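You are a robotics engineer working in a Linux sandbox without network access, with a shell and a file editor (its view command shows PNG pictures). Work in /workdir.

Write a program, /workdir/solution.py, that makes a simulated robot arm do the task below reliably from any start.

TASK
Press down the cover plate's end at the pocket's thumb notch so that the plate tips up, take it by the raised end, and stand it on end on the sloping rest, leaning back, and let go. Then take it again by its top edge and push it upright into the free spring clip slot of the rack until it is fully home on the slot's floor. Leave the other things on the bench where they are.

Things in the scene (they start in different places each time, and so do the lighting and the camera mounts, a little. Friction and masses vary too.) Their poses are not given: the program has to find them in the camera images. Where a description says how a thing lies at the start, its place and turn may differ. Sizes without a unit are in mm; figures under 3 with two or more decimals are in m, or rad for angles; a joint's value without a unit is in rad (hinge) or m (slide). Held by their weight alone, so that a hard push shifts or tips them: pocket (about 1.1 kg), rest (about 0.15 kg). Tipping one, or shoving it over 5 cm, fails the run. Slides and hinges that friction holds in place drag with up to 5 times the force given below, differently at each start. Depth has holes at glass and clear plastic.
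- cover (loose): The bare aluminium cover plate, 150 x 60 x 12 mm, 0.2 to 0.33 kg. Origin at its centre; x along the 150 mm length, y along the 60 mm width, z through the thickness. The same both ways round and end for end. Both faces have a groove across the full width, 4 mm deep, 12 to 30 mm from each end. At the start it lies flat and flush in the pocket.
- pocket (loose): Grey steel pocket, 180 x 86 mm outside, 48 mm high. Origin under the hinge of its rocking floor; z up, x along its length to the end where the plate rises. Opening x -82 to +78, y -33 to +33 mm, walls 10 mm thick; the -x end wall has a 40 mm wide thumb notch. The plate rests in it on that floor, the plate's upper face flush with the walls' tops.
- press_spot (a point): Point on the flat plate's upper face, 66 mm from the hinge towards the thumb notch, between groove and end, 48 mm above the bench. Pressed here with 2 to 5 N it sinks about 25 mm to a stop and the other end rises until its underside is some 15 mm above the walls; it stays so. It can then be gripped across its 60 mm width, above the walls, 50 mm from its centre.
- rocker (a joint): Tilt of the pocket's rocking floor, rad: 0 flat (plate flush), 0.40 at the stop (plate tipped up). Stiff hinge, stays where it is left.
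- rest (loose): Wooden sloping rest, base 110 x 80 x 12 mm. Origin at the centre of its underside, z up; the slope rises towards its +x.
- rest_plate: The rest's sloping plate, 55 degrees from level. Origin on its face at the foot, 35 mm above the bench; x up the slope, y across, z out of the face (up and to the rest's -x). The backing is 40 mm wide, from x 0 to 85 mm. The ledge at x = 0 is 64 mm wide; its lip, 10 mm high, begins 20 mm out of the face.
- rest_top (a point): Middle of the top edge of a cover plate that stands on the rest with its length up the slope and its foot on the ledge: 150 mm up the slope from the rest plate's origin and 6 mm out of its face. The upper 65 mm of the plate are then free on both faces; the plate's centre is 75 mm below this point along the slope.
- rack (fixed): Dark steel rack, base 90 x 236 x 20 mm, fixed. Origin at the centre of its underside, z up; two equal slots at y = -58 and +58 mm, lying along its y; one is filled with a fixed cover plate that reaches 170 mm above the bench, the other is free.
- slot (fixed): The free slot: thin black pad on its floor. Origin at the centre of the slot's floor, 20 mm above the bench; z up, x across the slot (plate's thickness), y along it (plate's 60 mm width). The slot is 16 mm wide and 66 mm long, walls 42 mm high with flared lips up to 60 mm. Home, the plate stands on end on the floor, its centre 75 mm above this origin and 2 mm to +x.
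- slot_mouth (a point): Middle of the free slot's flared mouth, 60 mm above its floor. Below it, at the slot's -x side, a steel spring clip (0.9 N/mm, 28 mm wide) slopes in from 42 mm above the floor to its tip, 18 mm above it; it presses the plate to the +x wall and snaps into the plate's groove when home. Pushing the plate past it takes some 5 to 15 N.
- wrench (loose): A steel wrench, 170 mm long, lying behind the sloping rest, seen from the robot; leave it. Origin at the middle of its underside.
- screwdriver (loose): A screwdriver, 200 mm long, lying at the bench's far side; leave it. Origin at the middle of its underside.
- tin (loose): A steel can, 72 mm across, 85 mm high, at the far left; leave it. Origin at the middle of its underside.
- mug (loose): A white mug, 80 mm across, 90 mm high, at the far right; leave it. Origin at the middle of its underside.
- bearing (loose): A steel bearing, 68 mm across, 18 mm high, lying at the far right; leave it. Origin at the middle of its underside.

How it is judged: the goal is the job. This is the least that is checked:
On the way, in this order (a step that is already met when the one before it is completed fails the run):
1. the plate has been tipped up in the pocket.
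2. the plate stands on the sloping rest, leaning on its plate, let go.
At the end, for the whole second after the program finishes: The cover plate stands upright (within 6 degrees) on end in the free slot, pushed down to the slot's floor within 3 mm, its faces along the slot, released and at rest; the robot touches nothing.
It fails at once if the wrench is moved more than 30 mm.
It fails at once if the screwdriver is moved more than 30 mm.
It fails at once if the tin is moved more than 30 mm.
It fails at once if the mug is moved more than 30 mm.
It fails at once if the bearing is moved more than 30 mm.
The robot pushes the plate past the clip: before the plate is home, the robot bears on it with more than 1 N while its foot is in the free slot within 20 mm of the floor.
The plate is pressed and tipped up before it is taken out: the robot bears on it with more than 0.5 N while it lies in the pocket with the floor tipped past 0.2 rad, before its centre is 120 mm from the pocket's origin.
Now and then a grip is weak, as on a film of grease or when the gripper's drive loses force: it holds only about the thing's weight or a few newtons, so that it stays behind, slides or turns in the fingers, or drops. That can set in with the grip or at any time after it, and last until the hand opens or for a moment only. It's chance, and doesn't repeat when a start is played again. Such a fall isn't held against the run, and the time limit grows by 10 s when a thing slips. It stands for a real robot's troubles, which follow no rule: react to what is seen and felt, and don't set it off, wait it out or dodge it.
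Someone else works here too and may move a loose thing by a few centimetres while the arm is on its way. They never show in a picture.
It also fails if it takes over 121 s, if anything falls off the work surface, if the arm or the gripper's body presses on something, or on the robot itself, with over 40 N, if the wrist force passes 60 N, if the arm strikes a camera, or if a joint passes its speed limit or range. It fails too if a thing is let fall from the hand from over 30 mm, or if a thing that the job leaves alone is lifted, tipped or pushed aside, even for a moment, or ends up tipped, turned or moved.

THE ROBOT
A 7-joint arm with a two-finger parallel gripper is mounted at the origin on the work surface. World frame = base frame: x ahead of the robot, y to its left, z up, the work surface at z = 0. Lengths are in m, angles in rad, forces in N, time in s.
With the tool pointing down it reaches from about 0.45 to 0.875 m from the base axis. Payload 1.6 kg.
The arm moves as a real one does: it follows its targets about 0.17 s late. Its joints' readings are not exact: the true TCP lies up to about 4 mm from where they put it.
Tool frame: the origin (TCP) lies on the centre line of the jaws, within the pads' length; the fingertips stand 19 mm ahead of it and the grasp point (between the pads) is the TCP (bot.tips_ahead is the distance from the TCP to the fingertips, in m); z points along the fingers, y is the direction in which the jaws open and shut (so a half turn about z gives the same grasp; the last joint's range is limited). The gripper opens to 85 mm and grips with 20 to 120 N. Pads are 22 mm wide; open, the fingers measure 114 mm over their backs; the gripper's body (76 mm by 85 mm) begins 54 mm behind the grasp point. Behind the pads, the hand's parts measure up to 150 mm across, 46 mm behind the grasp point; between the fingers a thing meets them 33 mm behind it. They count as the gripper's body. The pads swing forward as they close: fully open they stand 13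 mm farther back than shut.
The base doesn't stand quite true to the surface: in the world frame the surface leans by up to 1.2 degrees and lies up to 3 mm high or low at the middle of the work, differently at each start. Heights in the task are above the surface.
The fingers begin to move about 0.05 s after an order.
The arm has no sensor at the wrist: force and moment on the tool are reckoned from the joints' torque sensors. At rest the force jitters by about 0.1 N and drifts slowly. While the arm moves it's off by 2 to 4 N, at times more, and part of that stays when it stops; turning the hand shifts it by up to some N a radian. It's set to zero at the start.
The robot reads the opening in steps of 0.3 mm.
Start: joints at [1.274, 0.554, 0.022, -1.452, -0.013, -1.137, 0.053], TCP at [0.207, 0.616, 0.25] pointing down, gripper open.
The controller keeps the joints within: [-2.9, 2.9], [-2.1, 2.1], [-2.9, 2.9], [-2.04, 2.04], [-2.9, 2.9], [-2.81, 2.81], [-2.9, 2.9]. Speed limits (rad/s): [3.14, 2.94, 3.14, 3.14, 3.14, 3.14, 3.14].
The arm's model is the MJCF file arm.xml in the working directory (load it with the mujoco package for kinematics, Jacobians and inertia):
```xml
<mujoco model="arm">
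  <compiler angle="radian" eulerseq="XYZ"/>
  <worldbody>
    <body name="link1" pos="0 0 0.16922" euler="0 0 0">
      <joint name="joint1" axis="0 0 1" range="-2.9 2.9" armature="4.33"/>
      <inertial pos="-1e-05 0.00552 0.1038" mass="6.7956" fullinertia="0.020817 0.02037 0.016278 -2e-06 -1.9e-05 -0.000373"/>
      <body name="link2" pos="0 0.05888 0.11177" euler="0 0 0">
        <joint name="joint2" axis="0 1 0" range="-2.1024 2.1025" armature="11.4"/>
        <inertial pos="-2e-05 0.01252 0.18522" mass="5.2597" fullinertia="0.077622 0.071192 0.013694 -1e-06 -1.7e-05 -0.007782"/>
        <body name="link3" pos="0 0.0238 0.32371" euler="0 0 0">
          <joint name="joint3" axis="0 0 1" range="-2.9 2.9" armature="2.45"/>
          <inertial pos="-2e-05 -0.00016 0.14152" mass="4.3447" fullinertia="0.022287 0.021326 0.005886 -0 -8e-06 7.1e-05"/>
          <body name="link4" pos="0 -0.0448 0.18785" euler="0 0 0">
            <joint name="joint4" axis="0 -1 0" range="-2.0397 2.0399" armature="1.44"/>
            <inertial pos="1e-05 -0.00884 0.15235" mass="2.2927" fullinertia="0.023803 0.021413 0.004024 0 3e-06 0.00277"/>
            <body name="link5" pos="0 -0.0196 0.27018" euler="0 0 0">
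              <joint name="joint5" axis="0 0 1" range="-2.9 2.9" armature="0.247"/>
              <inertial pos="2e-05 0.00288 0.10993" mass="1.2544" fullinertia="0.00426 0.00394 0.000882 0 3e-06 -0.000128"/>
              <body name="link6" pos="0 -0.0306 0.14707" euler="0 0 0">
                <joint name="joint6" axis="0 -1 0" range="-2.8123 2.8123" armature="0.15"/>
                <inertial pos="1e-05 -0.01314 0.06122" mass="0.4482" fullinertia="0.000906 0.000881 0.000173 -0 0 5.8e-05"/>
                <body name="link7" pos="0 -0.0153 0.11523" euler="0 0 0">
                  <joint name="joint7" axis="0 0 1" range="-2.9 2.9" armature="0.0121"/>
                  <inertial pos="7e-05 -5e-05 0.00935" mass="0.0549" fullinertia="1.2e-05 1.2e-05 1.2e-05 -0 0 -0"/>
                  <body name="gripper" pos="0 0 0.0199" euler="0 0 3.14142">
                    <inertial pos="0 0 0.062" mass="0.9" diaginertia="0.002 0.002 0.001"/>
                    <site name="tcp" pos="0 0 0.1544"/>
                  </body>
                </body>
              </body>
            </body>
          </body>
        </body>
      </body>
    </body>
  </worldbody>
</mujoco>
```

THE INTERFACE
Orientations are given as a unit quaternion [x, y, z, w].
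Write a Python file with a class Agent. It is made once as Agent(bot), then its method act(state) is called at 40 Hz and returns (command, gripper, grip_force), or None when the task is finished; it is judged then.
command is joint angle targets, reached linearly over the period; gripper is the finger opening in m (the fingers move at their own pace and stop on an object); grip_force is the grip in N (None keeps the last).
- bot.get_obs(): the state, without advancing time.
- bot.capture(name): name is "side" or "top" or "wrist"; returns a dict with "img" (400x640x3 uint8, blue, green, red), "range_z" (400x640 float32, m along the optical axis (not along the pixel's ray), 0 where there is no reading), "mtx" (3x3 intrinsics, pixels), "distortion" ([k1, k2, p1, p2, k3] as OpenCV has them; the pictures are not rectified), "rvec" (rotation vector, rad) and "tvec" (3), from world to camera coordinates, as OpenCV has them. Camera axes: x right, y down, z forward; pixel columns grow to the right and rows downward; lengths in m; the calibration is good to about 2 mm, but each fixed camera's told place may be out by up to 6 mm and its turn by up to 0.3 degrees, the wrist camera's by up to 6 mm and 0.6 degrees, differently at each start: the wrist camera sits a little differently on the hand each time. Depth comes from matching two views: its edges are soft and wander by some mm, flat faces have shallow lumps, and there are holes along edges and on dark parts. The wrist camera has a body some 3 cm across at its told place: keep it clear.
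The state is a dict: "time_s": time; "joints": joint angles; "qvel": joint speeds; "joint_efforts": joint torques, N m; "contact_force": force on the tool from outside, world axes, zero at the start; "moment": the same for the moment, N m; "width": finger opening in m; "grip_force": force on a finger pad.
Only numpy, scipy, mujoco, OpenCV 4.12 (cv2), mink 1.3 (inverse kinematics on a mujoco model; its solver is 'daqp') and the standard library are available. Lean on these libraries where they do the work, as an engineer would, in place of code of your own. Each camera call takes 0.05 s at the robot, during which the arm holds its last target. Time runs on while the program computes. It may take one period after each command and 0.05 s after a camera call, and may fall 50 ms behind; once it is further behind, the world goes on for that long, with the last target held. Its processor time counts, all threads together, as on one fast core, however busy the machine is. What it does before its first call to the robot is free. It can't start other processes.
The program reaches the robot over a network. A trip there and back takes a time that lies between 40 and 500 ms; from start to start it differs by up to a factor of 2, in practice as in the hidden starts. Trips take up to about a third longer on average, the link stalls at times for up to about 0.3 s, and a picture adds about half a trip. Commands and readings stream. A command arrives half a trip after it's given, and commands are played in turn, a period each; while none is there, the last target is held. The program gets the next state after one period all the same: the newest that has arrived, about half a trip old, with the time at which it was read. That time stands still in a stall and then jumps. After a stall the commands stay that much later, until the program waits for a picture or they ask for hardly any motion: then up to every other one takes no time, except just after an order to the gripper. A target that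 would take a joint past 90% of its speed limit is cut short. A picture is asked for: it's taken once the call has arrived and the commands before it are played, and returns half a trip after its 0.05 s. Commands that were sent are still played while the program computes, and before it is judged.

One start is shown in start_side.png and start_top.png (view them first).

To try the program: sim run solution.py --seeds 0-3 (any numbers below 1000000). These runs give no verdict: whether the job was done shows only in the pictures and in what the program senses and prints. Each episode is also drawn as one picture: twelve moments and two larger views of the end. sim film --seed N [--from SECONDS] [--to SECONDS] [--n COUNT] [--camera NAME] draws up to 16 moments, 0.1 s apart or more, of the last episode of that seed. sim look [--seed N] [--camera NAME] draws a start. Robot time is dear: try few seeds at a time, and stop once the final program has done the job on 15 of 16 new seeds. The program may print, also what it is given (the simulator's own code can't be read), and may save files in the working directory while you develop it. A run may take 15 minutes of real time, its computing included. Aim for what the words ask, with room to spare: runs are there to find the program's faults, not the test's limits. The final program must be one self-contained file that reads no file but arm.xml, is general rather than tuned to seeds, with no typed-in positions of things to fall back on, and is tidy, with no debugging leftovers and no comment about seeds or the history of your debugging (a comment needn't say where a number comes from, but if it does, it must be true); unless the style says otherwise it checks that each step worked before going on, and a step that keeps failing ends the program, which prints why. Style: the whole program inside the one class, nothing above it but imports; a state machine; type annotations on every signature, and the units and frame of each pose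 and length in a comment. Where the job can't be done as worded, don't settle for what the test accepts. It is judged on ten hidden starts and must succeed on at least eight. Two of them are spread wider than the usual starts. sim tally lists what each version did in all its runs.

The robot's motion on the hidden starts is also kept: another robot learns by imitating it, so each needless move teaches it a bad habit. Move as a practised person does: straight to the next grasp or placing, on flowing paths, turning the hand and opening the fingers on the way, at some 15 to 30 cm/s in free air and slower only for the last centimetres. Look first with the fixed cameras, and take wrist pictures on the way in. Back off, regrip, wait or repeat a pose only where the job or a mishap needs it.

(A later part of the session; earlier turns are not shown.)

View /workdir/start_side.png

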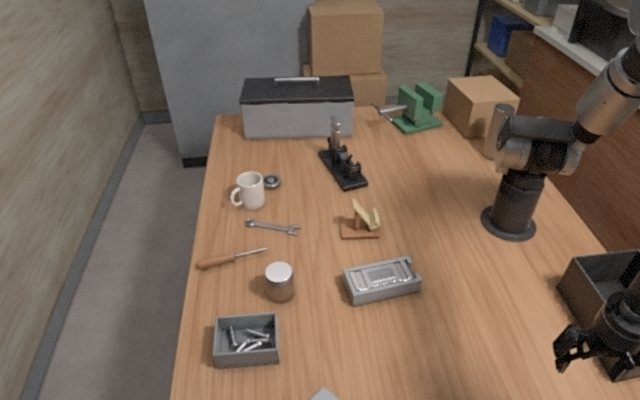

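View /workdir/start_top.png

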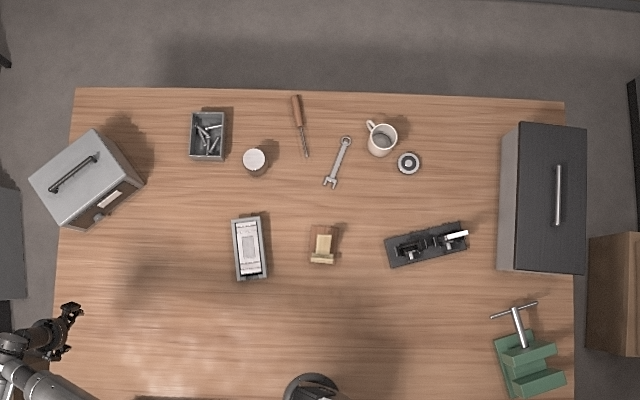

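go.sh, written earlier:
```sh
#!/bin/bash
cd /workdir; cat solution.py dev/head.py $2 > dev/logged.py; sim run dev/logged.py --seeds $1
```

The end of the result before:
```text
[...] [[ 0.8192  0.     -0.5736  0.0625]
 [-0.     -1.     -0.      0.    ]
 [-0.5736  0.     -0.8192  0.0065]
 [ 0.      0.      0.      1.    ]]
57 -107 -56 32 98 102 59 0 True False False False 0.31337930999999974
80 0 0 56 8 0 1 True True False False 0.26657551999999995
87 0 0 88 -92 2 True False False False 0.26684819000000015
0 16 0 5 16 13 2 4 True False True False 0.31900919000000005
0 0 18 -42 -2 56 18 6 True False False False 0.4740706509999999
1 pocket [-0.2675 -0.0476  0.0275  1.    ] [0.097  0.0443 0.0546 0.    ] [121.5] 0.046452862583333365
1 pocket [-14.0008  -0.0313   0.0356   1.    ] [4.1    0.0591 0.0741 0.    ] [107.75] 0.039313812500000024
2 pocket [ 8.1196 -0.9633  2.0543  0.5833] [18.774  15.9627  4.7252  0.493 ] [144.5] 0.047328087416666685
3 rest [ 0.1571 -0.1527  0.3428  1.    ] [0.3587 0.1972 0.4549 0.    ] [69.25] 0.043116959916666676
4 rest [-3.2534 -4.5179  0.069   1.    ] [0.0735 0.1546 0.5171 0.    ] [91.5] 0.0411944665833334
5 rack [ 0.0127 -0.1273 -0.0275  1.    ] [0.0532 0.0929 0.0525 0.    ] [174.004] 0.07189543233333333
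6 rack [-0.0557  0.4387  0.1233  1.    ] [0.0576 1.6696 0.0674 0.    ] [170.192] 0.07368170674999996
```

```bash
cd /workdir; cat > /tmp/e.py <<'E'
from ed import *
between("        depth = depth.take(row","    def _best_plate",'''        pixel = row * depth.shape[1] + column
        size = 2 * round(slack * lens[0, 0] / float(np.median(z[0]))) + 1 if len(samples) else 1
        nearest = cv2.erode(np.where(depth > 0, depth, np.float32(9)), np.ones((size, size), np.uint8)).take(pixel)
        depth = depth.take(pixel)
        seen, scale = (depth > 0) & (facing > 0.12), facing / (self.view["noise"] + slack)
        agreeing, pierced = seen & (np.abs(depth - z) * scale < 1), seen & ((nearest - z) * scale > 2)
        return area * (agreeing.sum(axis=1) - 2 * pierced.sum(axis=1))

''')
between("        pose = self._fit_fixture(shape, pose)\n        if self._support","    def _fit_fixture",'''        fits = np.array([self._fit_fixture(shape, guess) for guess in (self.poses[name], pose)])
        supports = self._support(shape, fits)
        if supports.max() < self.LEAST_SEEN[name]:
            return False
        self.poses[name] = fits[supports.argmax()]
        return True

''')
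edit([("        if not (self._refine_plate([self.plate]) and self._is_on_rest()):","        self._relocate(\"rest\")\n        if not (self._refine_plate([self.plate, self._plate_on_rest()]) and self._is_on_rest()):")])
E
PYTHONPATH=dev python /tmp/e.py; sed -i "s/print(round(r\[0\]\*1e4),end=' ');/print(round(r[0]*1e4),(r[1][:3,3]*1e3).round() if r[0]>.003 else '',end=' ');/" dev/t1.py;  OMP_NUM_THREADS=1 python dev/t1.py
python - <<'E'
import sys; sys.path.insert(0,'dev')
from sc import *
L,V=load(72139);a=restore(V,0)
h=a._height_map(a.view['points']);f=lambda h:cv2.applyColorMap(np.clip((h+.005)/.04*255,0,255).astype(np.uint8),cv2.COLORMAP_TURBO)[::-1,::-1]
cv2.imwrite('pics/a.png',cv2.resize(np.vstack([f(h),f(V[1]['clutter'])]),None,fx=2.5,fy=2.5,interpolation=0))
E
```

View /workdir/pics/a.png

```text
True (array([-14.2588,   0.1182,   0.    ]), array([ 0.    ,  0.    , -0.0348]))
True (array([14.3968,  0.0466,  0.2204]), array([-0.0661,  0.0595,  0.2214])) True 0.048029088999999914
True (array([-0.0428, -0.1261,  0.    ]), array([0. , 0. , 0.1]))
True (array([-7.3038, -0.2946,  0.377 ]), array([0.2567, 0.8688, 0.1599])) False 0.05316769900000029
[[ 0.8192  0.     -0.5736  0.0625]
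 [-0.     -1.     -0.      0.    ]
 [-0.5736  0.     -0.8192  0.0065]
 [ 0.      0.      0.      1.    ]]
101 [ 556. -349.   41.] -107  -56  96 [ 566. -390.   23.] 102 [ 556. -349.   41.] 47 [ 523. -412.   12.] 73 [840. -97.   1.] 0 True True False False 0.3305450999999997
75 [ 555. -360.   42.] 0  0  71 [ 551. -362.   43.] 41 [ 496. -430.   11.] 4  1 True True False False 0.2933544399999999
88 [ 547. -361.   39.] 0  0  88 [ 547. -361.   39.] -89  2 True False False False 0.31607202
0  17  0  6  13  17  2  4 True False True False 0.3612799390000001
0  0  18  -42  -2  56 [595. 389.   6.] 18  6 True False False False 0.4616920200000001
1 pocket [-0.2431  0.0001  0.0259  1.    ] [0.1294 0.0615 0.0632 0.    ] [121.5] 0.07603646666666664
1 pocket [-14.5445  -0.0079   0.0126   1.    ] [0.5395 0.0436 0.0397 0.    ] [108.25] 0.09769000141666669
2 pocket [ 8.1224 -0.977   2.068   0.5833] [18.7728 15.9621  4.7196  0.493 ] [144.5] 0.08339327916666672
3 rest [ 0.1472 -0.2061  0.3358  1.    ] [0.3452 0.2111 0.2773 0.    ] [72.5] 0.07087794083333332
4 rest [-3.2402 -4.4161 -0.3119  1.    ] [0.0682 0.1869 0.544  0.    ] [92.75] 0.06651652083333337
5 rack [ 0.0134 -0.1324 -0.0531  1.    ] [0.0648 0.0849 0.0322 0.    ] [172.5893] 0.14730239499999995
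6 rack [-0.0183 -0.0623  0.1085  1.    ] [0.0571 0.0724 0.0452 0.    ] [169.5473] 0.14205480158333325
```

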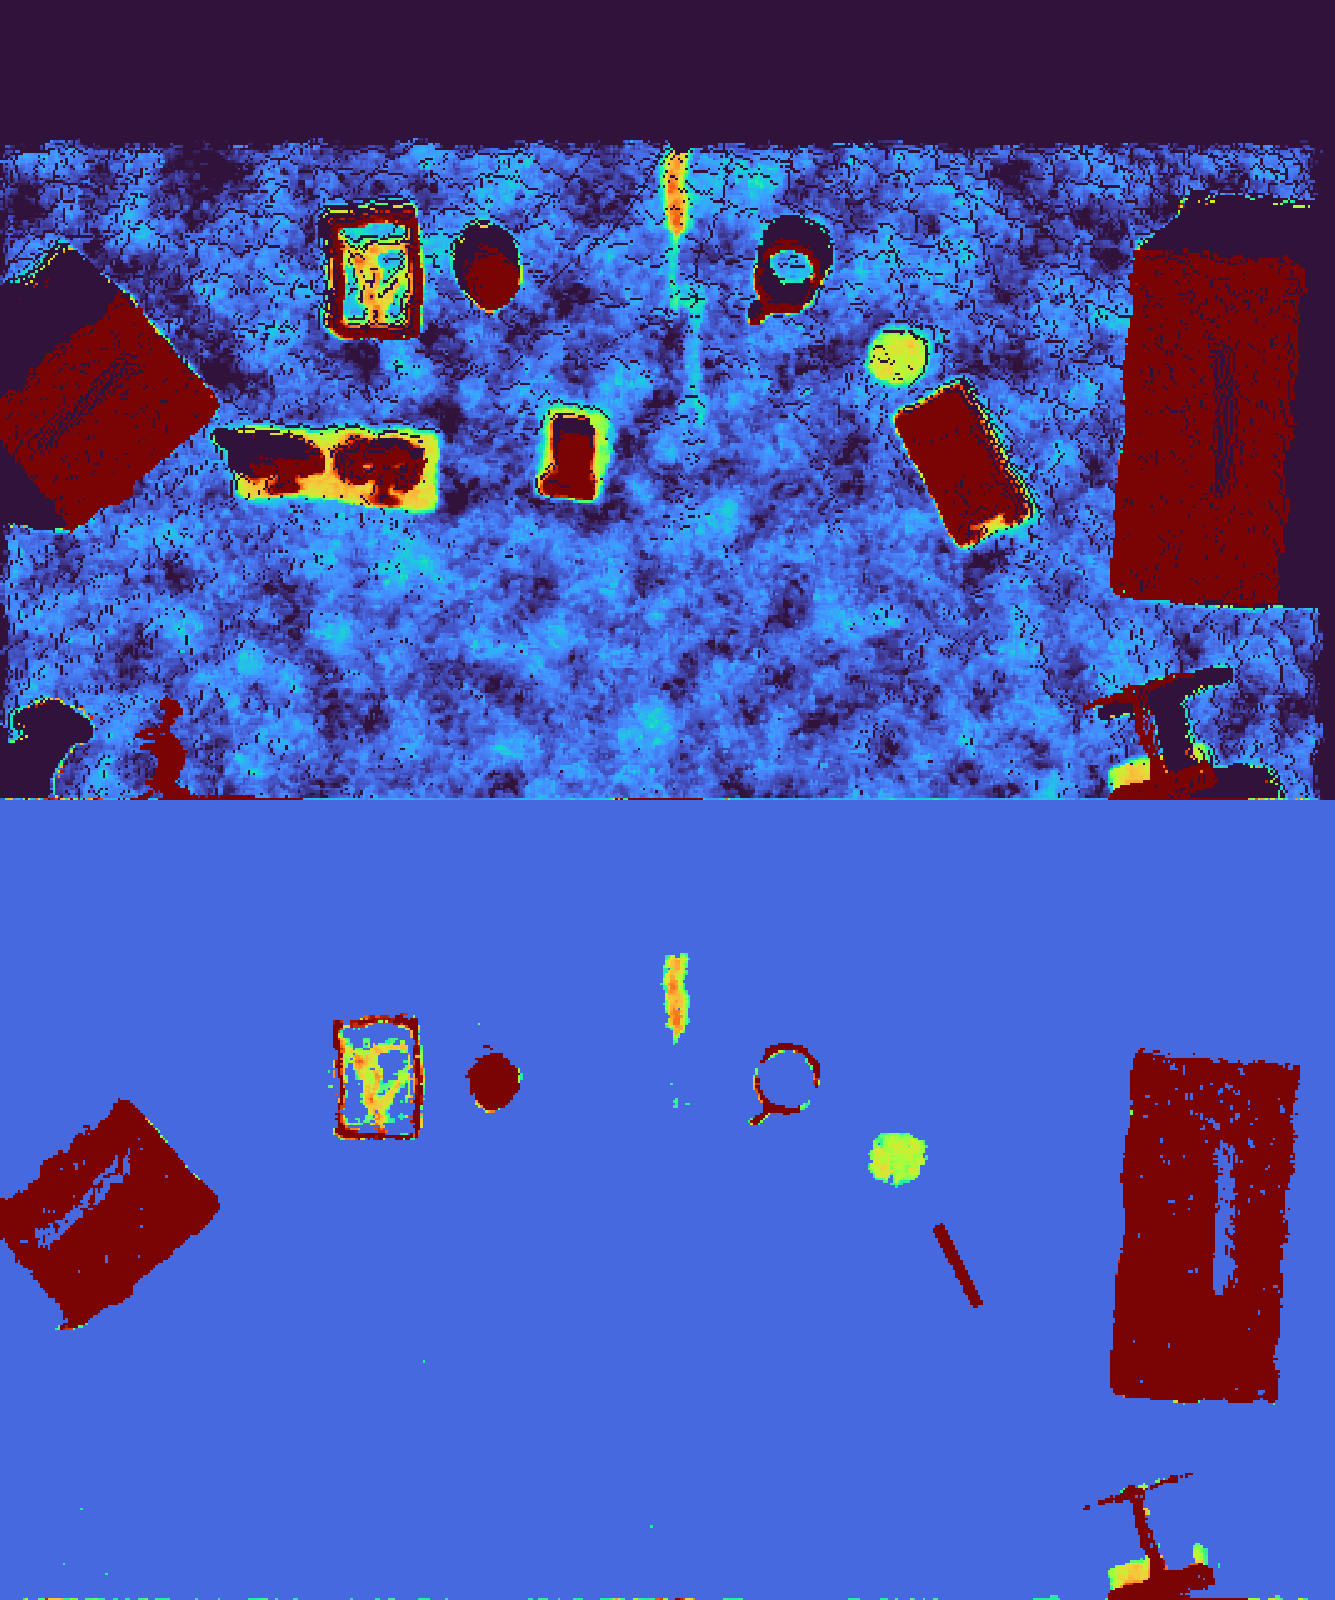

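```bash
cd /workdir; cat > /tmp/e.py <<'E'
from ed import *
between("        found = [self._best_plate(guesses, points","        if support < (0.0012",'''        support, pose = 0.0, self.plate
        for guesses in places + self._plate_patches(sparse):
            seen, fitted = self._best_plate(guesses, points, self._fit_plate)
            gaps = self._gaps(self.shapes["plate"], fitted, sparse, self.view["camera"][:3, 3])[0]
            seen = min(seen, np.sum(gaps < self.view["noise"]) * 0.004 ** 2)    # other things' faces don't count
            # The bench and the pocket's bare floor can pass for a plate that would have to lie inside them.
            if seen > support and fitted[2, 3] > (0.034 if self._is_in_pocket(fitted) else 0.0042):
                support, pose = seen, fitted
''')
edit([("        fixtures = self._grown(self._fixture_map(), 0.024) > 0\n","        plate = self._height_map(self._out_of(self.plate, self.skins[\"plate\"]))\n        fixtures = self._grown(np.maximum(self._fixture_map(), plate), 0.021) > 0\n"),
("        self._map_clutter()\n        self.plate = self._plate_in_pocket(0.0)\n","        self.plate = self._plate_in_pocket(0.0)\n        self._map_clutter()\n")])
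E
PYTHONPATH=dev python /tmp/e.py
cat > dev/t2.py <<'E'
from sc import *
L,V=load(72139)
def dd(A,B):
    E=np.linalg.inv(A)@B; return E[:3,3]*1e3,np.degrees(Rot.from_matrix(E[:3,:3]).as_rotvec())[2]
rng=np.random.default_rng(1);a=restore(V,2);T=V[2]['items'][0][1];n='pocket'
os=a._support
def f(s,P,*x):
    r=os(s,P,*x);print('  ',len(P),r.max()*1e4,dd(T,P[r.argmax()]), os(s,T[None],*x)*1e4);return r
a._support=f
for i in range(6):
    a.poses[n]=T@a._pose((*rng.uniform(-.045,.045,2),0),yaw=rng.uniform(-.3,.3));a.plate=a._plate_in_pocket(.4);print(dd(T,a.poses[n]));a._relocate(n)
E
python dev/t2.py
```

```text
(array([ 1.0639, 40.5417,  0.    ]), np.float64(-12.232891422879414))
   2601 164.6590909090909 (array([51.3736, -2.1307,  0.    ]), np.float64(-6.2168345740057696)) [155.2727]
   729 76.25 (array([59.4326, -3.8779,  0.    ]), np.float64(-5.214158432526828)) [142.7955]
   2 6.319999999999999 (array([62.4183, -0.8579,  0.    ]), np.float64(-2.084387453913673)) [144.5]
(array([ 40.3785, -16.9352,   0.    ]), np.float64(-2.6358425244914216))
   2601 176.42045454545456 (array([ 0.9686, -6.4061,  0.    ]), np.float64(-2.6358425244914216)) [155.2727]
   729 145.56818181818184 (array([ 1.8306, -0.1405,  0.    ]), np.float64(0.3721858999454033)) [142.7955]
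   2 144.25 (array([-0.0157, -0.1039,  0.    ]), np.float64(0.11259921861144952)) [144.5]
(array([29.4932, -8.1721,  0.    ]), np.float64(1.7049053964937726))
   2601 178.77272727272728 (array([-2.7428, -1.1836,  0.    ]), np.float64(-4.311151452379872)) [155.2727]
   729 142.79545454545456 (array([-0.0642, -0.2752,  0.    ]), np.float64(-0.3004468864641069)) [142.7955]
   2 144.0 (array([-0.0135, -0.1724,  0.    ]), np.float64(0.18251074790917463)) [144.5]
(array([-42.5197,  22.8162,   0.    ]), np.float64(1.3112705184661217))
   2601 176.36363636363637 (array([-3.0171, -5.6012,  0.    ]), np.float64(-4.704786330407522)) [155.2727]
   729 141.40909090909093 (array([ 1.4318, -1.106 ,  0.    ]), np.float64(-0.6940817644917565)) [142.7955]
   2 145.09666666666666 (array([ 0.0026, -0.024 ,  0.    ]), np.float64(0.06958001361696138)) [144.5]
(array([-15.3241,  25.9586,   0.    ]), np.float64(-6.765663400764262))
   2601 152.11363636363637 (array([42.0667, -2.3662,  0.    ]), np.float64(-6.765663400764262)) [155.2727]
   729 74.86363636363637 (array([51.0108, -2.3198,  0.    ]), np.float64(-3.757634976327439)) [142.7955]
   2 -12.000000000000002 (array([54.6592, -0.4639,  0.    ]), np.float64(-3.277714585436159)) [144.5]
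(array([ -4.1852, -32.9362,   0.    ]), np.float64(-3.330730179723781))
   2601 176.36363636363637 (array([ 2.8033, -0.7002,  0.    ]), np.float64(-3.330730179723781)) [155.2727]
   729 149.72727272727275 (array([-0.7836,  1.0701,  0.    ]), np.float64(0.6799743861919817)) [142.7955]
   2 144.5 (array([-0.0137, -0.0693,  0.    ]), np.float64(0.11953342158016861)) [144.5]
```

```bash
cd /workdir; cat > /tmp/e.py <<'E'
from ed import *
between("        pose = self.poses[name]\n","        supports = self._support(shape, fits)",'''        coarse = self._around(self.poses[name], 0.064, 0.008, 0.42, 9)
        supports = self._support(shape, coarse, 0.003, 200)
        fine = []
        for _ in range(5):      # the likeliest places that lie apart
            pose = coarse[supports.argmax()]
            supports[np.linalg.norm(coarse[:, :2, 3] - pose[:2, 3], axis=1) < 0.013] = -np.inf
            fine.extend(self._around(pose, 0.006, 0.003, 0.08, 5))
        pose = fine[self._support(shape, np.array(fine), 0.001, 400).argmax()]
        fits = np.array([self._fit_fixture(shape, guess) for guess in (self.poses[name], pose)])
''')
edit([("    def _fit_fixture",'''    def _around(self, pose: NDArray, reach: float, step: float, turn: float, turns: int) -> NDArray:
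        """Poses on a grid of shifts up to `reach` (m) along the bench and of turns up to `turn` (rad)."""
        steps = np.arange(-reach, reach + step / 2, step)
        shifts = np.zeros((len(steps) ** 2, 4, 4))
        shifts[:, :2, 3] = list(product(steps, steps))
        turned = np.array([pose @ self._pose(yaw=yaw) for yaw in np.linspace(-turn, turn, turns)])
        return (turned[:, None] + shifts).reshape(-1, 4, 4)

    def _fit_fixture'''),
("self._thinned(points, 1200), self.view","self._thinned(points, 900), self.view")])
E
PYTHONPATH=dev python /tmp/e.py; OMP_NUM_THREADS=1 python dev/t1.py | tail -12; dev/go.sh 0,2,3 || dev/go.sh 2-4
```

```text
100 [ 556. -349.   41.] -107  -56  97 [ 565. -391.   23.] 27  73 [840. -97.   1.] 101 [ 549. -337.   39.] 0 False False False False 0.5214099019999994
84 [ 555. -359.   42.] 0  0  70 [ 553. -361.   42.] -22  0  1 True True False False 0.523732023
87 [ 547. -361.   39.] 0  0  87 [ 547. -361.   39.] -88  2 True False False False 0.43554142099999993
0  16  0  7  16  13  2  4 True False True False 0.5123705489999999
0  0  18  -42  -2  56 [595. 389.   6.] 18  6 True False False True 0.6414285179999997
1 pocket [-0.2134  0.006  -0.012   1.    ] [0.1321 0.069  0.0995 0.    ] [120.75] 0.10800746925000008
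1 pocket [-10.4424  -0.0319   0.0071   1.    ] [8.5382 0.1079 0.1009 0.    ] [113.75] 0.0934423050000001
2 pocket [-0.0357 -0.0899  0.0612  1.    ] [0.0304 0.094  0.0856 0.    ] [144.75] 0.0963733935833333
3 rest [ 0.1423 -0.3416  0.5375  1.    ] [0.39   0.5578 0.5408 0.    ] [75.25] 0.09637409033333337
4 rest [-3.2    -4.5144 -0.028   1.    ] [0.2356 0.224  0.4516 0.    ] [92.] 0.09281418499999994
5 rack [ 0.033  -0.1143 -0.0129  1.    ] [0.0573 0.0746 0.0432 0.    ] [174.004] 0.1448624683333334
6 rack [-0.0671 -0.0825  0.1025  1.    ] [0.0748 0.0703 0.0812 0.    ] [169.5473] 0.12016016816666664
seed 0: ran (22.8 s, 0.42 s of it while the program computed)
  peaks (forces smoothed over 0.04 s; joint_speed as a share of its limit): {'wrist_N': 15.54, 'joint_speed': 0.47}
  printed:
    [0.0] survey
    ID 9984 shift [ 2.9 -2.6  3.1]
       pocket [601. 159.] -36 miss 0.20
       rest [670.1 -16. ] 19 miss 0.12
       rack [ 441.4 -265.6] 7 miss 0.28
    [0.9] press
       pocket True [-2.3  4.3  0. ] [ 0.  0. -1.] sup 91
    [6.0] take
       pocket True [0.9 0.5 0. ] [ 0.   0.  -0.4] sup 145
       plate True [-0.5  1.1  0.6] [-0.1  0.4  0.3] sup 93
    [9.4] stand
       HALT 10.2917 [ 4.6 -9.5 -3.7] 0.047476000000000004
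    10.7 s: the plate slipped out of the fingers; going to 'find'
    [10.7] find
       pocket True [-0.9  1.   0. ] [0.  0.  0.3] sup 134
       rest True [3.3 6.3 0. ] [ 0.   0.  -5.5] sup 108
       seek wrist True [594.7 172.7  38.5] [0.38, 0.0, 0.92]
    [12.8] take
       pocket True [ 0.8 -0.8  0. ] [ 0.   0.  -0.4] sup 150
       plate True [-0.5  1.2  0.4] [-0.1  0.7  0.3] sup 94
    [16.2] stand
       held True [-0.8  0.  -1.5] [ 0.  -0.5 -0. ] sup 81 w 57.5
       rest False [-0. -0.  0.] [ 0.  0. -0.] sup 10
    18.3 s: the rest is not where it was; going to 'stand'
    [18.3] stand
       held True [ 0.1  0.  -0. ] [ 0. -0. -0.] sup 82 w 57.5
       rest False [-0. -0.  0.] [ 0.  0. -0.] sup 9
    19.3 s: the rest is not where it was; going to 'stand'
    [19.3] stand
       held True [-0.  0.  0.] [ 0.  0. -0.] sup 81 w 57.5
       rest False [-0. -0.  0.] [ 0.  0. -0.] sup 10
    20.3 s: the rest is not where it was; going to 'stand'
    [20.3] stand
       held True [-0. -0. -0.] [0. 0. 0.] sup 82 w 57.5
       rest False [-0. -0.  0.] [ 0.  0. -0.] sup 10
    21.4 s: the rest is not where it was; going to 'stand'
    Giving up: 'stand' keeps failing. Last trouble: the rest is not where it was.
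seed 2: ran (26.47 s, 0.37 s of it while the program computed)
  peaks (forces smoothed over 0.04 s; joint_speed as a share of its limit): {'wrist_N': 23.68, 'joint_speed': 0.49}; upsets: ['rest was moved 19 mm at 13.1 s']
  printed:
    [0.0] survey
    ID 90163 shift [ 4.2 -1.3 -0.1]
       pocket [583.3 349. ] -19 miss 0.18
       rest [521.8 -72. ] -1 miss 0.11
       rack [ 624.3 -244.1] -14 miss 0.24
    [1.0] press
       pocket True [-7.2 -1.3  0. ] [0. 0. 1.] sup 97
    [5.6] take
       pocket True [-0.   0.9  0. ] [0.  0.  0.1] sup 144
       plate True [-0.6  0.1  0.7] [0.3 0.5 0.2] sup 87
    [9.2] stand
       held True [-0.9 -0.  -0.9] [ 0.  -0.7  0. ] sup 73 w 57.5
       rest True [-5.6  3.8  0. ] [0.  0.  0.1] sup 50
    [14.1] regrip
       rest True [-1.4 -6.8  0. ] [ 0.   0.  -0.6] sup 92
       plate True [ 1.  -1.9 -0.3] [ 0.3  1.6 -0.1] sup 19
    [18.3] insert
       held True [-0.3  0.   0. ] [-0.  -0.  -0.2] sup 17 w 10.9
       rack True [2.7 1.2 0. ] [ 0.   0.  -2.2] sup 167
    [20.6] push
    [23.6] check
       rack True [0.2 1.  0. ] [ 0.   0.  -0.2] sup 183
       plate True [ 0.5 -0.6  0.5] [-0.5 -0.9 -0.1] sup 18
    The plate is home in the slot.
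seed 3: ran (37.13 s, 0.56 s of it while the program computed)
  peaks (forces smoothed over 0.04 s; joint_speed as a share of its limit): {'wrist_N': 19.98, 'joint_speed': 0.54}; upsets: ['rest was moved 25 mm at 4.0 s']
  printed:
    [0.0] survey
    ID 52281 shift [-0.8 -0.9  3.9]
       pocket [ 557.3 -342.1] 6 miss 0.20
       rest [467.5  15.2] -3 miss 0.09
       rack [391.3 318.7] -11 miss 0.28
    [1.0] press
       pocket True [2.8 5.  0. ] [ 0.   0.  -1.1] sup 80
    [8.5] take
       pocket True [-0.1  1.5  0. ] [ 0.   0.  -0.2] sup 137
       plate True [-0.5 -0.2  0.3] [ 0.2  0.5 -0. ] sup 76
    [12.2] stand
       HALT 13.1583 [-0.1 -2.3 -4.2] 0.048620000000000003
    13.6 s: the plate slipped out of the fingers; going to 'find'
    [13.6] find
       pocket True [-1.5  0.2  0. ] [ 0.   0.  -0.4] sup 212
       rest True [-12.1  29.    0. ] [0.  0.  1.9] sup 138
       seek wrist True [ 547.6 -335.7   38.7] [0.37, 0.0, 0.93]
    [15.8] take
       pocket True [ 1.3 -0.5  0. ] [0.  0.  0.5] sup 150
       plate True [0.3 1.2 0.1] [0.2 1.2 1. ] sup 77
    [19.4] stand
       held True [-0.8  0.  -1.1] [-0.  -0.3  0. ] sup 12 w 57.5
       rest True [-1.6  1.5  0. ] [ 0.   0.  -1.6] sup 94
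    [24.4] regrip
       rest True [-1.2 -2.3  0. ] [0.  0.  0.8] sup 85
       plate True [ 0.6 -2.  -0.8] [-0.7  0.8 -0.2] sup 24
    [28.5] insert
       held True [-0.6  0.3 -0. ] [ 0.  -0.  -0.2] sup 18 w 10.9
       rack True [-0.9  9.1  0. ] [ 0.   0.  -1.2] sup 203
    [31.2] push
    [34.2] check
       rack True [-1.1 -0.5  0. ] [0.  0.  0.1] sup 166
       plate True [-0.1 -0.1  1.3] [0.  2.1 0. ] sup 16
    The plate is home in the slot.
seed 0 drawn, picture: /workdir/pics/film_9_0.png
seed 2 drawn, picture: /workdir/pics/film_9_2.png
seed 3 drawn, picture: /workdir/pics/film_9_3.png
3 run
```

```bash
cd /workdir; python dev/pl.py 9984 2 3 4 5; python - <<'E'
import sys; sys.path.insert(0,'dev')
from sc import *
np.set_printoptions(precision=2)
for i in (9984,52281,90163):
  L,V=load(i);k=[j for j,l in enumerate(L) if l['grip_force']>20][0];print(i)
  for l in L[k-3:k+40:2]:
    R,p=fk(l['joints']);p=(np.linalg.inv(l['bench'])@np.r_[p,1])[:3]*1e3
    print(round(l['time_s'],2),p,l['contact_force'],l['moment'],round(l['width']*1e3,1),round(l['grip_force']), np.degrees(np.arccos(-R[2,2])).round())
E
sim film --seed 0 --from 9.0 --to 10.6 --n 12 --camera wrist
```

View /workdir/pics/b.png

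```text
cpu [('press', 0.78), ('press', 0.17), ('take', 0.06), ('take', 0.27), ('take', 0.76), ('take', 0.32), ('stand', 0.19), ('stand', 0.2), ('stand', 0.2)]
9984
9.32 [638.64 137.99  68.18] [  2.58 -11.3   -1.1 ] [-2.05 -0.53 -0.23] 66.9 0 13.0
9.37 [638.61 137.95  68.11] [  3.3  -12.46   1.19] [-2.01 -0.77 -0.26] 59.8 3 13.0
9.42 [638.84 137.85  68.29] [  3.79 -12.95  10.04] [-2.09 -0.28 -0.3 ] 57.8 94 13.0
9.47 [638.84 137.84  68.3 ] [  3.36 -12.25   8.33] [-2.   -0.29 -0.32] 57.8 94 13.0
9.52 [638.84 137.84  68.3 ] [  3.4  -12.28   8.59] [-1.99 -0.29 -0.31] 57.8 94 13.0
9.56 [638.82 137.79  68.25] [  3.91 -13.97   2.25] [-2.51 -0.58 -0.13] 57.5 95 13.0
9.62 [638.8  137.77  68.2 ] [  3.31 -13.76   2.16] [-2.46 -0.5  -0.09] 57.5 95 13.0
9.67 [638.65 137.87  68.03] [  1.78 -12.11  -2.46] [-2.3  -0.44 -0.19] 59.5 17 13.0
9.72 [638.56 137.79  67.87] [  2.73 -12.8   -2.81] [-2.4  -0.56 -0.19] 59.8 11 13.0
9.77 [638.54 137.81  67.81] [  2.34 -12.23  -1.27] [-2.25 -0.49 -0.24] 59.8 10 13.0
9.81 [638.54 137.81  67.81] [  2.61 -12.55  -1.26] [-2.3  -0.52 -0.23] 59.8 10 13.0
9.87 [638.54 137.81  67.81] [  2.63 -12.45  -1.38] [-2.31 -0.52 -0.24] 59.8 10 13.0
9.92 [638.54 137.81  67.81] [  2.65 -12.51  -1.12] [-2.3  -0.5  -0.24] 59.8 10 13.0
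9.97 [638.42 137.82  67.94] [  2.52 -13.21  -3.09] [-2.44 -0.57 -0.25] 59.8 10 13.0
10.02 [638.31 137.96  68.7 ] [  1.2  -12.48  -3.97] [-2.4  -0.37 -0.2 ] 59.8 10 13.0
10.07 [638.82 137.82  70.57] [  2.59 -10.86  -4.16] [-2.13 -0.58 -0.24] 59.8 9 13.0
10.12 [640.04 137.02  74.11] [ 4.26 -8.66 -4.18] [-1.73 -0.82 -0.32] 59.8 8 13.0
10.17 [641.76 135.74  79.63] [ 5.06 -9.4  -5.07] [-1.93 -0.99 -0.36] 59.8 6 13.0
10.21 [643.2  134.65  85.84] [  3.   -10.76  -5.23] [-2.15 -0.6  -0.25] 59.2 6 13.0
10.27 [644.93 133.32  96.79] [  4.31 -12.1   -4.15] [-2.34 -0.82 -0.33] 51.5 0 13.0
10.32 [646.06 132.56 107.81] [  3.83 -10.77  -2.67] [-2.01 -0.75 -0.29] 43.8 0 13.0
10.37 [646.92 131.99 119.91] [ 2.99 -9.97 -2.54] [-1.9  -0.61 -0.25] 35.8 0 13.0
52281
12.08 [ 607.77 -331.26   69.96] [-0.22 -2.48 -3.35] [-0.15 -0.32 -0.02] 68.1 0 31.0
12.13 [ 607.74 -331.25   69.93] [-0.11 -2.33 -3.55] [-0.13 -0.34 -0.01] 60.9 0 31.0
12.18 [ 608.03 -331.29   70.14] [ 3.09 -1.33  2.05] [-0.03 -0.25 -0.08] 57.5 94 31.0
12.23 [ 608.08 -331.36   70.24] [ 2.02 -1.47 -2.89] [ 0.14 -0.54 -0.18] 57.5 95 31.0
12.28 [ 608.08 -331.36   70.25] [ 2.32 -1.23 -2.88] [ 0.17 -0.55 -0.2 ] 57.5 95 31.0
12.33 [ 608.08 -331.36   70.25] [ 1.94 -1.71 -3.14] [ 0.07 -0.53 -0.11] 57.5 95 31.0
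12.38 [ 608.08 -331.37   70.25] [ 1.67 -1.7  -2.99] [ 0.08 -0.53 -0.11] 57.5 95 31.0
12.43 [ 607.87 -331.4    70.16] [ 0.01 -2.73 -4.63] [-0.14 -0.42  0.01] 58.9 46 31.0
12.48 [ 607.79 -331.39   70.12] [ 0.5  -2.49 -4.7 ] [-0.14 -0.5   0.04] 58.9 38 31.0
12.53 [ 607.79 -331.38   70.12] [ 0.21 -2.32 -4.8 ] [-0.15 -0.48  0.04] 58.9 37 31.0
12.57 [ 607.79 -331.39   70.12] [ 0.47 -2.28 -4.67] [-0.11 -0.49  0.04] 58.9 37 31.0
12.63 [ 607.79 -331.39   70.12] [ 0.34 -2.29 -4.87] [-0.14 -0.5   0.05] 58.9 37 31.0
12.68 [ 607.79 -331.39   70.12] [ 0.41 -2.43 -4.92] [-0.15 -0.49  0.05] 58.9 37 31.0
12.73 [ 607.78 -331.38   70.12] [ 0.47 -2.58 -4.88] [-0.16 -0.5   0.05] 58.9 37 31.0
12.78 [ 607.69 -331.36   70.51] [-1.34 -1.92 -5.4 ] [-0.1  -0.43  0.04] 59.2 37 31.0
12.82 [ 607.79 -331.4    71.54] [-1.64 -1.37 -5.29] [-0.05 -0.38 -0.02] 59.2 37 32.0
12.88 [ 608.73 -331.76   73.99] [-2.82 -0.85 -6.31] [ 0.01 -0.24 -0.04] 59.2 36 32.0
12.93 [ 609.99 -332.18   77.02] [-1.29 -2.08 -7.21] [-0.11 -0.37 -0.  ] 59.2 36 32.0
12.98 [ 611.26 -332.28   81.43] [-1.9  -2.61 -8.97] [-0.13 -0.29  0.  ] 58.9 33 32.0
13.03 [ 612.87 -331.97   87.72] [-2.21 -1.72 -7.81] [-0.08 -0.31 -0.02] 58.9 28 32.0
13.07 [ 614.36 -331.63   94.75] [-1.   -3.2  -6.41] [-0.17 -0.39 -0.  ] 58.9 17 32.0
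13.13 [ 616.31 -331.11  107.25] [-0.9  -3.91 -4.04] [-0.25 -0.29 -0.01] 52.6 0 32.0
90163
9.08 [620.36 337.05  69.58] [-0.28 -2.61 -0.25] [ 0.03 -0.24  0.  ] 70.4 0 22.0
9.13 [620.33 337.04  69.52] [-0.49 -2.92 -0.23] [ 0.03 -0.26  0.  ] 63.5 0 22.0
9.19 [620.62 336.97  69.68] [ 0.9  -4.3   8.52] [ 0.23 -0.02  0.  ] 57.8 94 22.0
9.24 [620.62 336.97  69.64] [ 2.14 -4.45  8.42] [ 0.13 -0.15  0.05] 57.8 94 22.0
9.28 [620.62 336.99  69.65] [ 2.52 -5.24  7.82] [-0.02 -0.24  0.1 ] 57.8 94 22.0
9.34 [620.62 336.99  69.65] [ 2.29 -4.92  7.99] [-0.   -0.23  0.09] 57.8 94 22.0
9.38 [620.62 336.99  69.65] [ 2.03 -4.97  8.09] [-0.02 -0.23  0.07] 57.8 94 22.0
9.43 [620.62 336.99  69.65] [ 2.12 -4.63  8.15] [ 0.02 -0.22  0.07] 57.8 94 22.0
9.49 [620.62 336.99  69.65] [ 2.05 -4.87  8.12] [ 0.01 -0.23  0.06] 57.8 94 22.0
9.54 [620.62 336.99  69.65] [ 2.   -4.95  8.06] [ 0.01 -0.22  0.06] 57.8 94 22.0
9.58 [620.62 336.99  69.65] [ 2.13 -4.81  8.18] [ 0.01 -0.21  0.04] 57.8 94 22.0
9.64 [620.62 336.99  69.65] [ 2.12 -4.83  8.37] [ 0.02 -0.21  0.07] 57.8 94 22.0
9.68 [620.62 336.99  69.65] [ 2.01 -4.82  8.08] [-0.   -0.21  0.07] 57.8 94 22.0
9.74 [620.64 337.01  69.7 ] [ 1.01 -5.36  4.02] [-0.16 -0.28  0.12] 57.8 94 22.0
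9.78 [620.68 337.07  69.89] [ 0.04 -4.42  0.05] [-0.21 -0.45  0.11] 57.5 95 22.0
9.83 [620.63 337.23  70.75] [-1.9  -2.15 -3.  ] [-0.01 -0.48 -0.1 ] 57.5 96 22.0
9.88 [621.11 337.43  72.51] [-2.   -2.52 -5.67] [ 0.13 -0.65 -0.11] 57.5 96 23.0
9.93 [622.24 337.27  75.55] [-3.07 -2.55 -5.55] [ 0.11 -0.68 -0.19] 57.5 96 23.0
9.98 [623.94 336.53  80.54] [-1.1  -3.28 -5.08] [ 0.08 -0.62 -0.03] 57.5 96 23.0
10.03 [625.78 335.67  87.76] [-2.41 -0.57 -2.92] [-0.2  -0.68 -0.18] 57.5 96 23.0
10.07 [627.22 335.01  95.47] [-1.35 -1.6  -6.61] [ 0.12 -0.68 -0.1 ] 57.5 96 23.0
10.13 [628.89 334.11 108.25] [-0.76 -2.81 -4.48] [ 0.08 -0.62 -0.05] 57.5 96 23.0
picture: /workdir/pics/part_1_0.png
```

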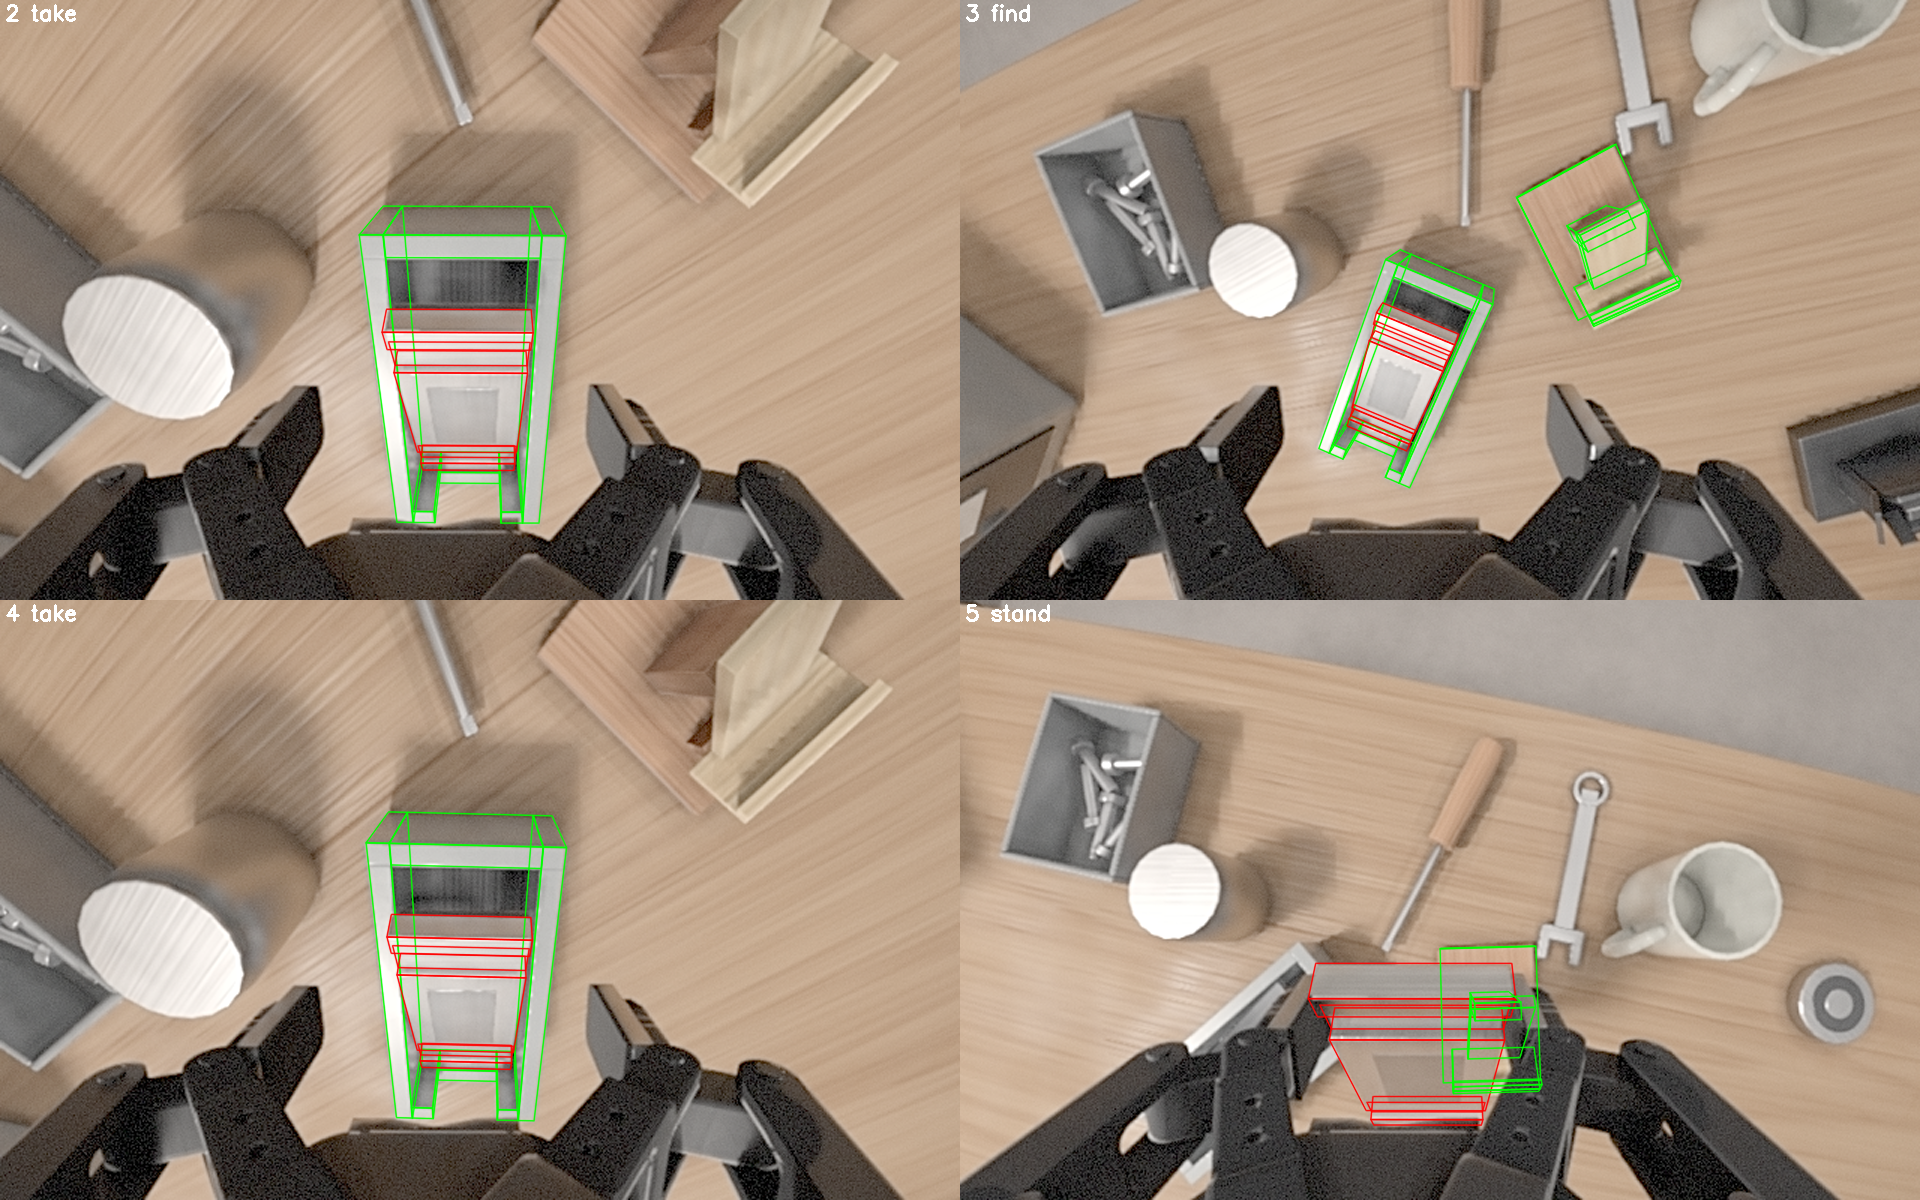

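```bash
cd /workdir; cat > /tmp/e.py <<'E'
from ed import *
between("        side = np.sign(self._into(self.poses[\"rest\"]","        # A plate that has swung",'''        side = np.sign(self._into(self.poses["rest"], self._tool()[:3, 3])[1])
        hovers = [self._rest_lookout(side * aside) for aside in (0.03, 0.12)]
        if not (yield from self._carry(self._lift(0.012, 0.012, 0.14), hovers, "rest")):
            return self._setback(self.trouble, "find" if self._lost() else "stand")

''')
between("        hover = min((self._shifted(over","    def _push",'''        hovers = sorted((self._shifted(over, self.poses["rack"][:3, 0] * x) for x in (-0.04, 0.04)), key=self._effort)
        if not (yield from self._carry(self._lift(0.020, 0.003, 0.21), hovers, "rack")):
            return self._setback(self.trouble, "find" if self._lost() else "insert")
        return "push"

''')
edit([("    def _release(self",'''    def _carry(self, lift: list[tuple[NDArray, float]], hovers: Sequence[NDArray],
               name: str) -> Generator[None, None, bool]:
        """Lifts the held plate, brings it near a fixture and measures both; false sets `trouble`.

        Further hover poses are only gone to if something is hidden from the first."""
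        for hover in hovers:
            arrived = yield from self._move(lift + self._transit(hover, lift))
            lift = []
            if arrived:
                yield from self._look_wrist()
            if self._lost() or not arrived:
                self.trouble = "the plate met something" if self.carrying else "the plate slipped out of the fingers"
                return False
            if self._refine_held() and self._relocate(name):
                return True
        self.trouble = f"the held plate or the {name} is not to be seen"
        return False

    def _release(self'''),
("    def _plate_in_slot",'''    def _rest_lookout(self, aside: float) -> NDArray:
        """A tool pose above the rest, `aside` (m) along its y, that sees it past the held plate."""
        options = []
        for tilt in np.radians([0, 10, 20, 30]):    # the hand points at the ledge, from farther behind it
            aim = self.poses["rest"] @ self._pose((-0.03, aside, 0.04), pitch=tilt, roll=np.pi)
            options.append(aim @ self._pose((0, 0, -0.2 / np.cos(tilt))))
            if self._strain(options[-1]) == 0:
                break
        return options[-1]

    def _plate_in_slot'''),
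('''            felt = np.linalg.norm(self.obs["contact_force"])
''',''),(" > force and felt > np.linalg.norm(baseline):"," > force:"),
("rise), opening=self.OPEN)","rise),\n                              force=38.0, opening=self.OPEN)"),
("else 0.004):","else 0.0025):"),
])
E
PYTHONPATH=dev python /tmp/e.py;  dev/go.sh 0,4,8,11
```

```text
seed 0: ran (26.2 s, 0.52 s of it while the program computed)
  peaks (forces smoothed over 0.04 s; joint_speed as a share of its limit): {'wrist_N': 30.47, 'joint_speed': 0.68}
  printed:
    [0.0] survey
    ID 9984 shift [ 2.9 -2.6  3.1]
       pocket [601. 159.] -36 miss 0.20
       rest [670.1 -16. ] 19 miss 0.12
       rack [ 441.4 -265.6] 7 miss 0.28
    [0.9] press
       pocket True [-2.2  4.4  0. ] [ 0.   0.  -1.1] sup 91
    [6.0] take
       pocket True [0.7 0.7 0. ] [ 0.   0.  -0.3] sup 145
       plate True [-0.5  0.8  0.6] [-0.1  0.4  0. ] sup 92
    [9.4] stand
       held True [-0.8 -0.  -1.6] [ 0.  -0.6  0. ] sup 80 w 57.5
       rest True [3.4 6.3 0. ] [ 0.   0.  -5.5] sup 95
    [13.6] regrip
       rest True [10.5 -3.1  0. ] [0.  0.  0.5] sup 72
       plate True [ 7.4 -3.3 -9.8] [-0.8  1.3 -0.2] sup 24
    [17.7] insert
       held True [-0.2 -0.2  0. ] [ 0.  -0.   0.1] sup 5 w 10.6
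       rack True [6.4 0.5 0. ] [0.  0.  0.7] sup 174
    [20.4] push
    [23.4] check
       rack True [-1.1 -0.3  0. ] [0.  0.  0.2] sup 152
       plate True [ 0.2  0.7 -0.3] [-0.3  1.   0.1] sup 6
    The plate is home in the slot.
seed 4: stopped at 6.02 s: the force at the wrist passed 60 N (6.02 s, 0.19 s of it while the program computed)
  peaks (forces smoothed over 0.04 s; joint_speed as a share of its limit): {'wrist_N': 60.1, 'joint_speed': 0.21}
  printed:
    [0.0] survey
    ID 6945 shift [-1.6 -0.6  3.3]
       pocket [429.  385.8] 1 miss 0.20
       rest [490.3 141.4] -3 miss 0.10
       rack [ 579.6 -335.8] -11 miss 0.26
    [1.1] press
       pocket True [-4.4 -1.8  0. ] [ 0.   0.  -0.1] sup 122
    [5.5] take
seed 8: ran (33.38 s, 0.75 s of it while the program computed)
  peaks (forces smoothed over 0.04 s; joint_speed as a share of its limit): {'wrist_N': 16.39, 'joint_speed': 0.48}; upsets: ['rest was moved 16 mm at 20.3 s']
  printed:
    [0.0] survey
    ID 91585 shift [1.1 1.6 2.6]
       pocket [503.7 357.2] 0 miss 0.19
       rest [ 509.3 -110.2] -12 miss 0.11
       rack [ 561.4 -389.7] -2 miss 0.29
    [0.9] press
       pocket True [-2.5  2.2  0. ] [0.  0.  0.3] sup 82
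    [5.4] take
       pocket True [0.5 1.  0. ] [0.  0.  0.1] sup 140
       plate True [-0.5 -0.   0.4] [-0.3  0.4 -0.2] sup 88
    [8.9] stand
       HALT 9.775 [0.3 6.6 2. ] 0.048048
    10.2 s: the plate slipped out of the fingers; going to 'find'
    [10.2] find
       pocket True [ 1.2 -0.9  0. ] [ 0.   0.  -0.1] sup 223
       rest True [-2.8  8.6  0. ] [ 0.  0. -2.] sup 73
       seek wrist True [492.7 358.7  38.3] [0.38, 0.0, 0.92]
    [12.3] take
       pocket True [-1.2  0.8  0. ] [0. 0. 0.] sup 146
       plate True [-0.3 -1.   0.1] [ 0.   0.6 -0.5] sup 88
    [15.9] stand
       held True [-0.9  0.  -1.2] [-0.  -0.5 -0. ] sup 72 w 57.5
       rest True [ 6.6 -0.1  0. ] [ 0.   0.  -0.1] sup 92
    [21.2] regrip
       rest True [ 0.4 15.3  0. ] [ 0.   0.  -0.1] sup 80
       plate True [ 1.1 -2.2 -1.4] [0.9 1.4 0.2] sup 54
    [25.3] insert
       held True [-0.4  0.5  0. ] [-0.   0.  -0.2] sup 18 w 10.9
       rack True [0.6 5.8 0. ] [ 0.   0.  -3.3] sup 177
    [27.5] push
    [30.5] check
       rack True [0.1 1.1 0. ] [0.  0.  0.2] sup 159
       plate True [-0.2 -0.8  0.5] [-0.4  1.   0.3] sup 18
    The plate is home in the slot.
seed 11: ran (28.45 s, 0.31 s of it while the program computed)
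  peaks (forces smoothed over 0.04 s; joint_speed as a share of its limit): {'wrist_N': 32.19, 'joint_speed': 0.49}
  printed:
    [0.0] survey
    ID 98875 shift [ 4.3 -2.   2. ]
       pocket [508.8 172.1] -50 miss 0.21
       rest [579.6 -12.9] 6 miss 0.09
       rack [ 546.2 -231.1] -12 miss 0.21
    [0.8] press
       pocket True [1.7 5.2 0. ] [ 0.   0.  -0.5] sup 68
    [5.7] take
       pocket True [0.6 1.5 0. ] [0.  0.  0.2] sup 140
       plate True [-0.4  1.1  0.4] [ 0.2  0.4 -0.3] sup 93
    [9.0] stand
       held True [-0.8  0.  -1.3] [ 0.  -0.4  0. ] sup 74 w 57.8
       rest True [13.   1.7  0. ] [ 0.   0.  -0.2] sup 95
    [13.1] regrip
       rest True [-2.7  1.7  0. ] [ 0.   0.  -0.2] sup 91
       plate True [-0.3 -1.7  1.7] [-1.2  2.7 -0. ] sup 19
    [17.1] insert
       held True [-0.5  0.4  0. ] [-0.  -0.   0.1] sup 16 w 10.6
       rack True [15.8  1.8  0. ] [ 0.   0.  -1.6] sup 174
    [19.8] push
       HALT 21.1 [-7.6  5.3 40.2] 0.010582000000000001
    21.4 s: the plate jammed in the slot's mouth; going to 'insert'
    [21.4] insert
       held True [ 0.1 -0.  -0. ] [0. 0. 0.] sup 17 w 10.6
       rack True [-0.4 -0.9  0. ] [0.  0.  0.4] sup 159
    [22.8] push
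    [25.7] check
       rack True [0.2 0.7 0. ] [ 0.   0.  -0.3] sup 180
       plate True [-0.1 -1.4  1. ] [-1.  -0.4  0.1] sup 19
    The plate is home in the slot.
seed 0 drawn, picture: /workdir/pics/film_13_0.png
seed 4 drawn, picture: /workdir/pics/film_13_4.png
seed 8 drawn, picture: /workdir/pics/film_13_8.png
seed 11 drawn, picture: /workdir/pics/film_13_11.png
4 run
```

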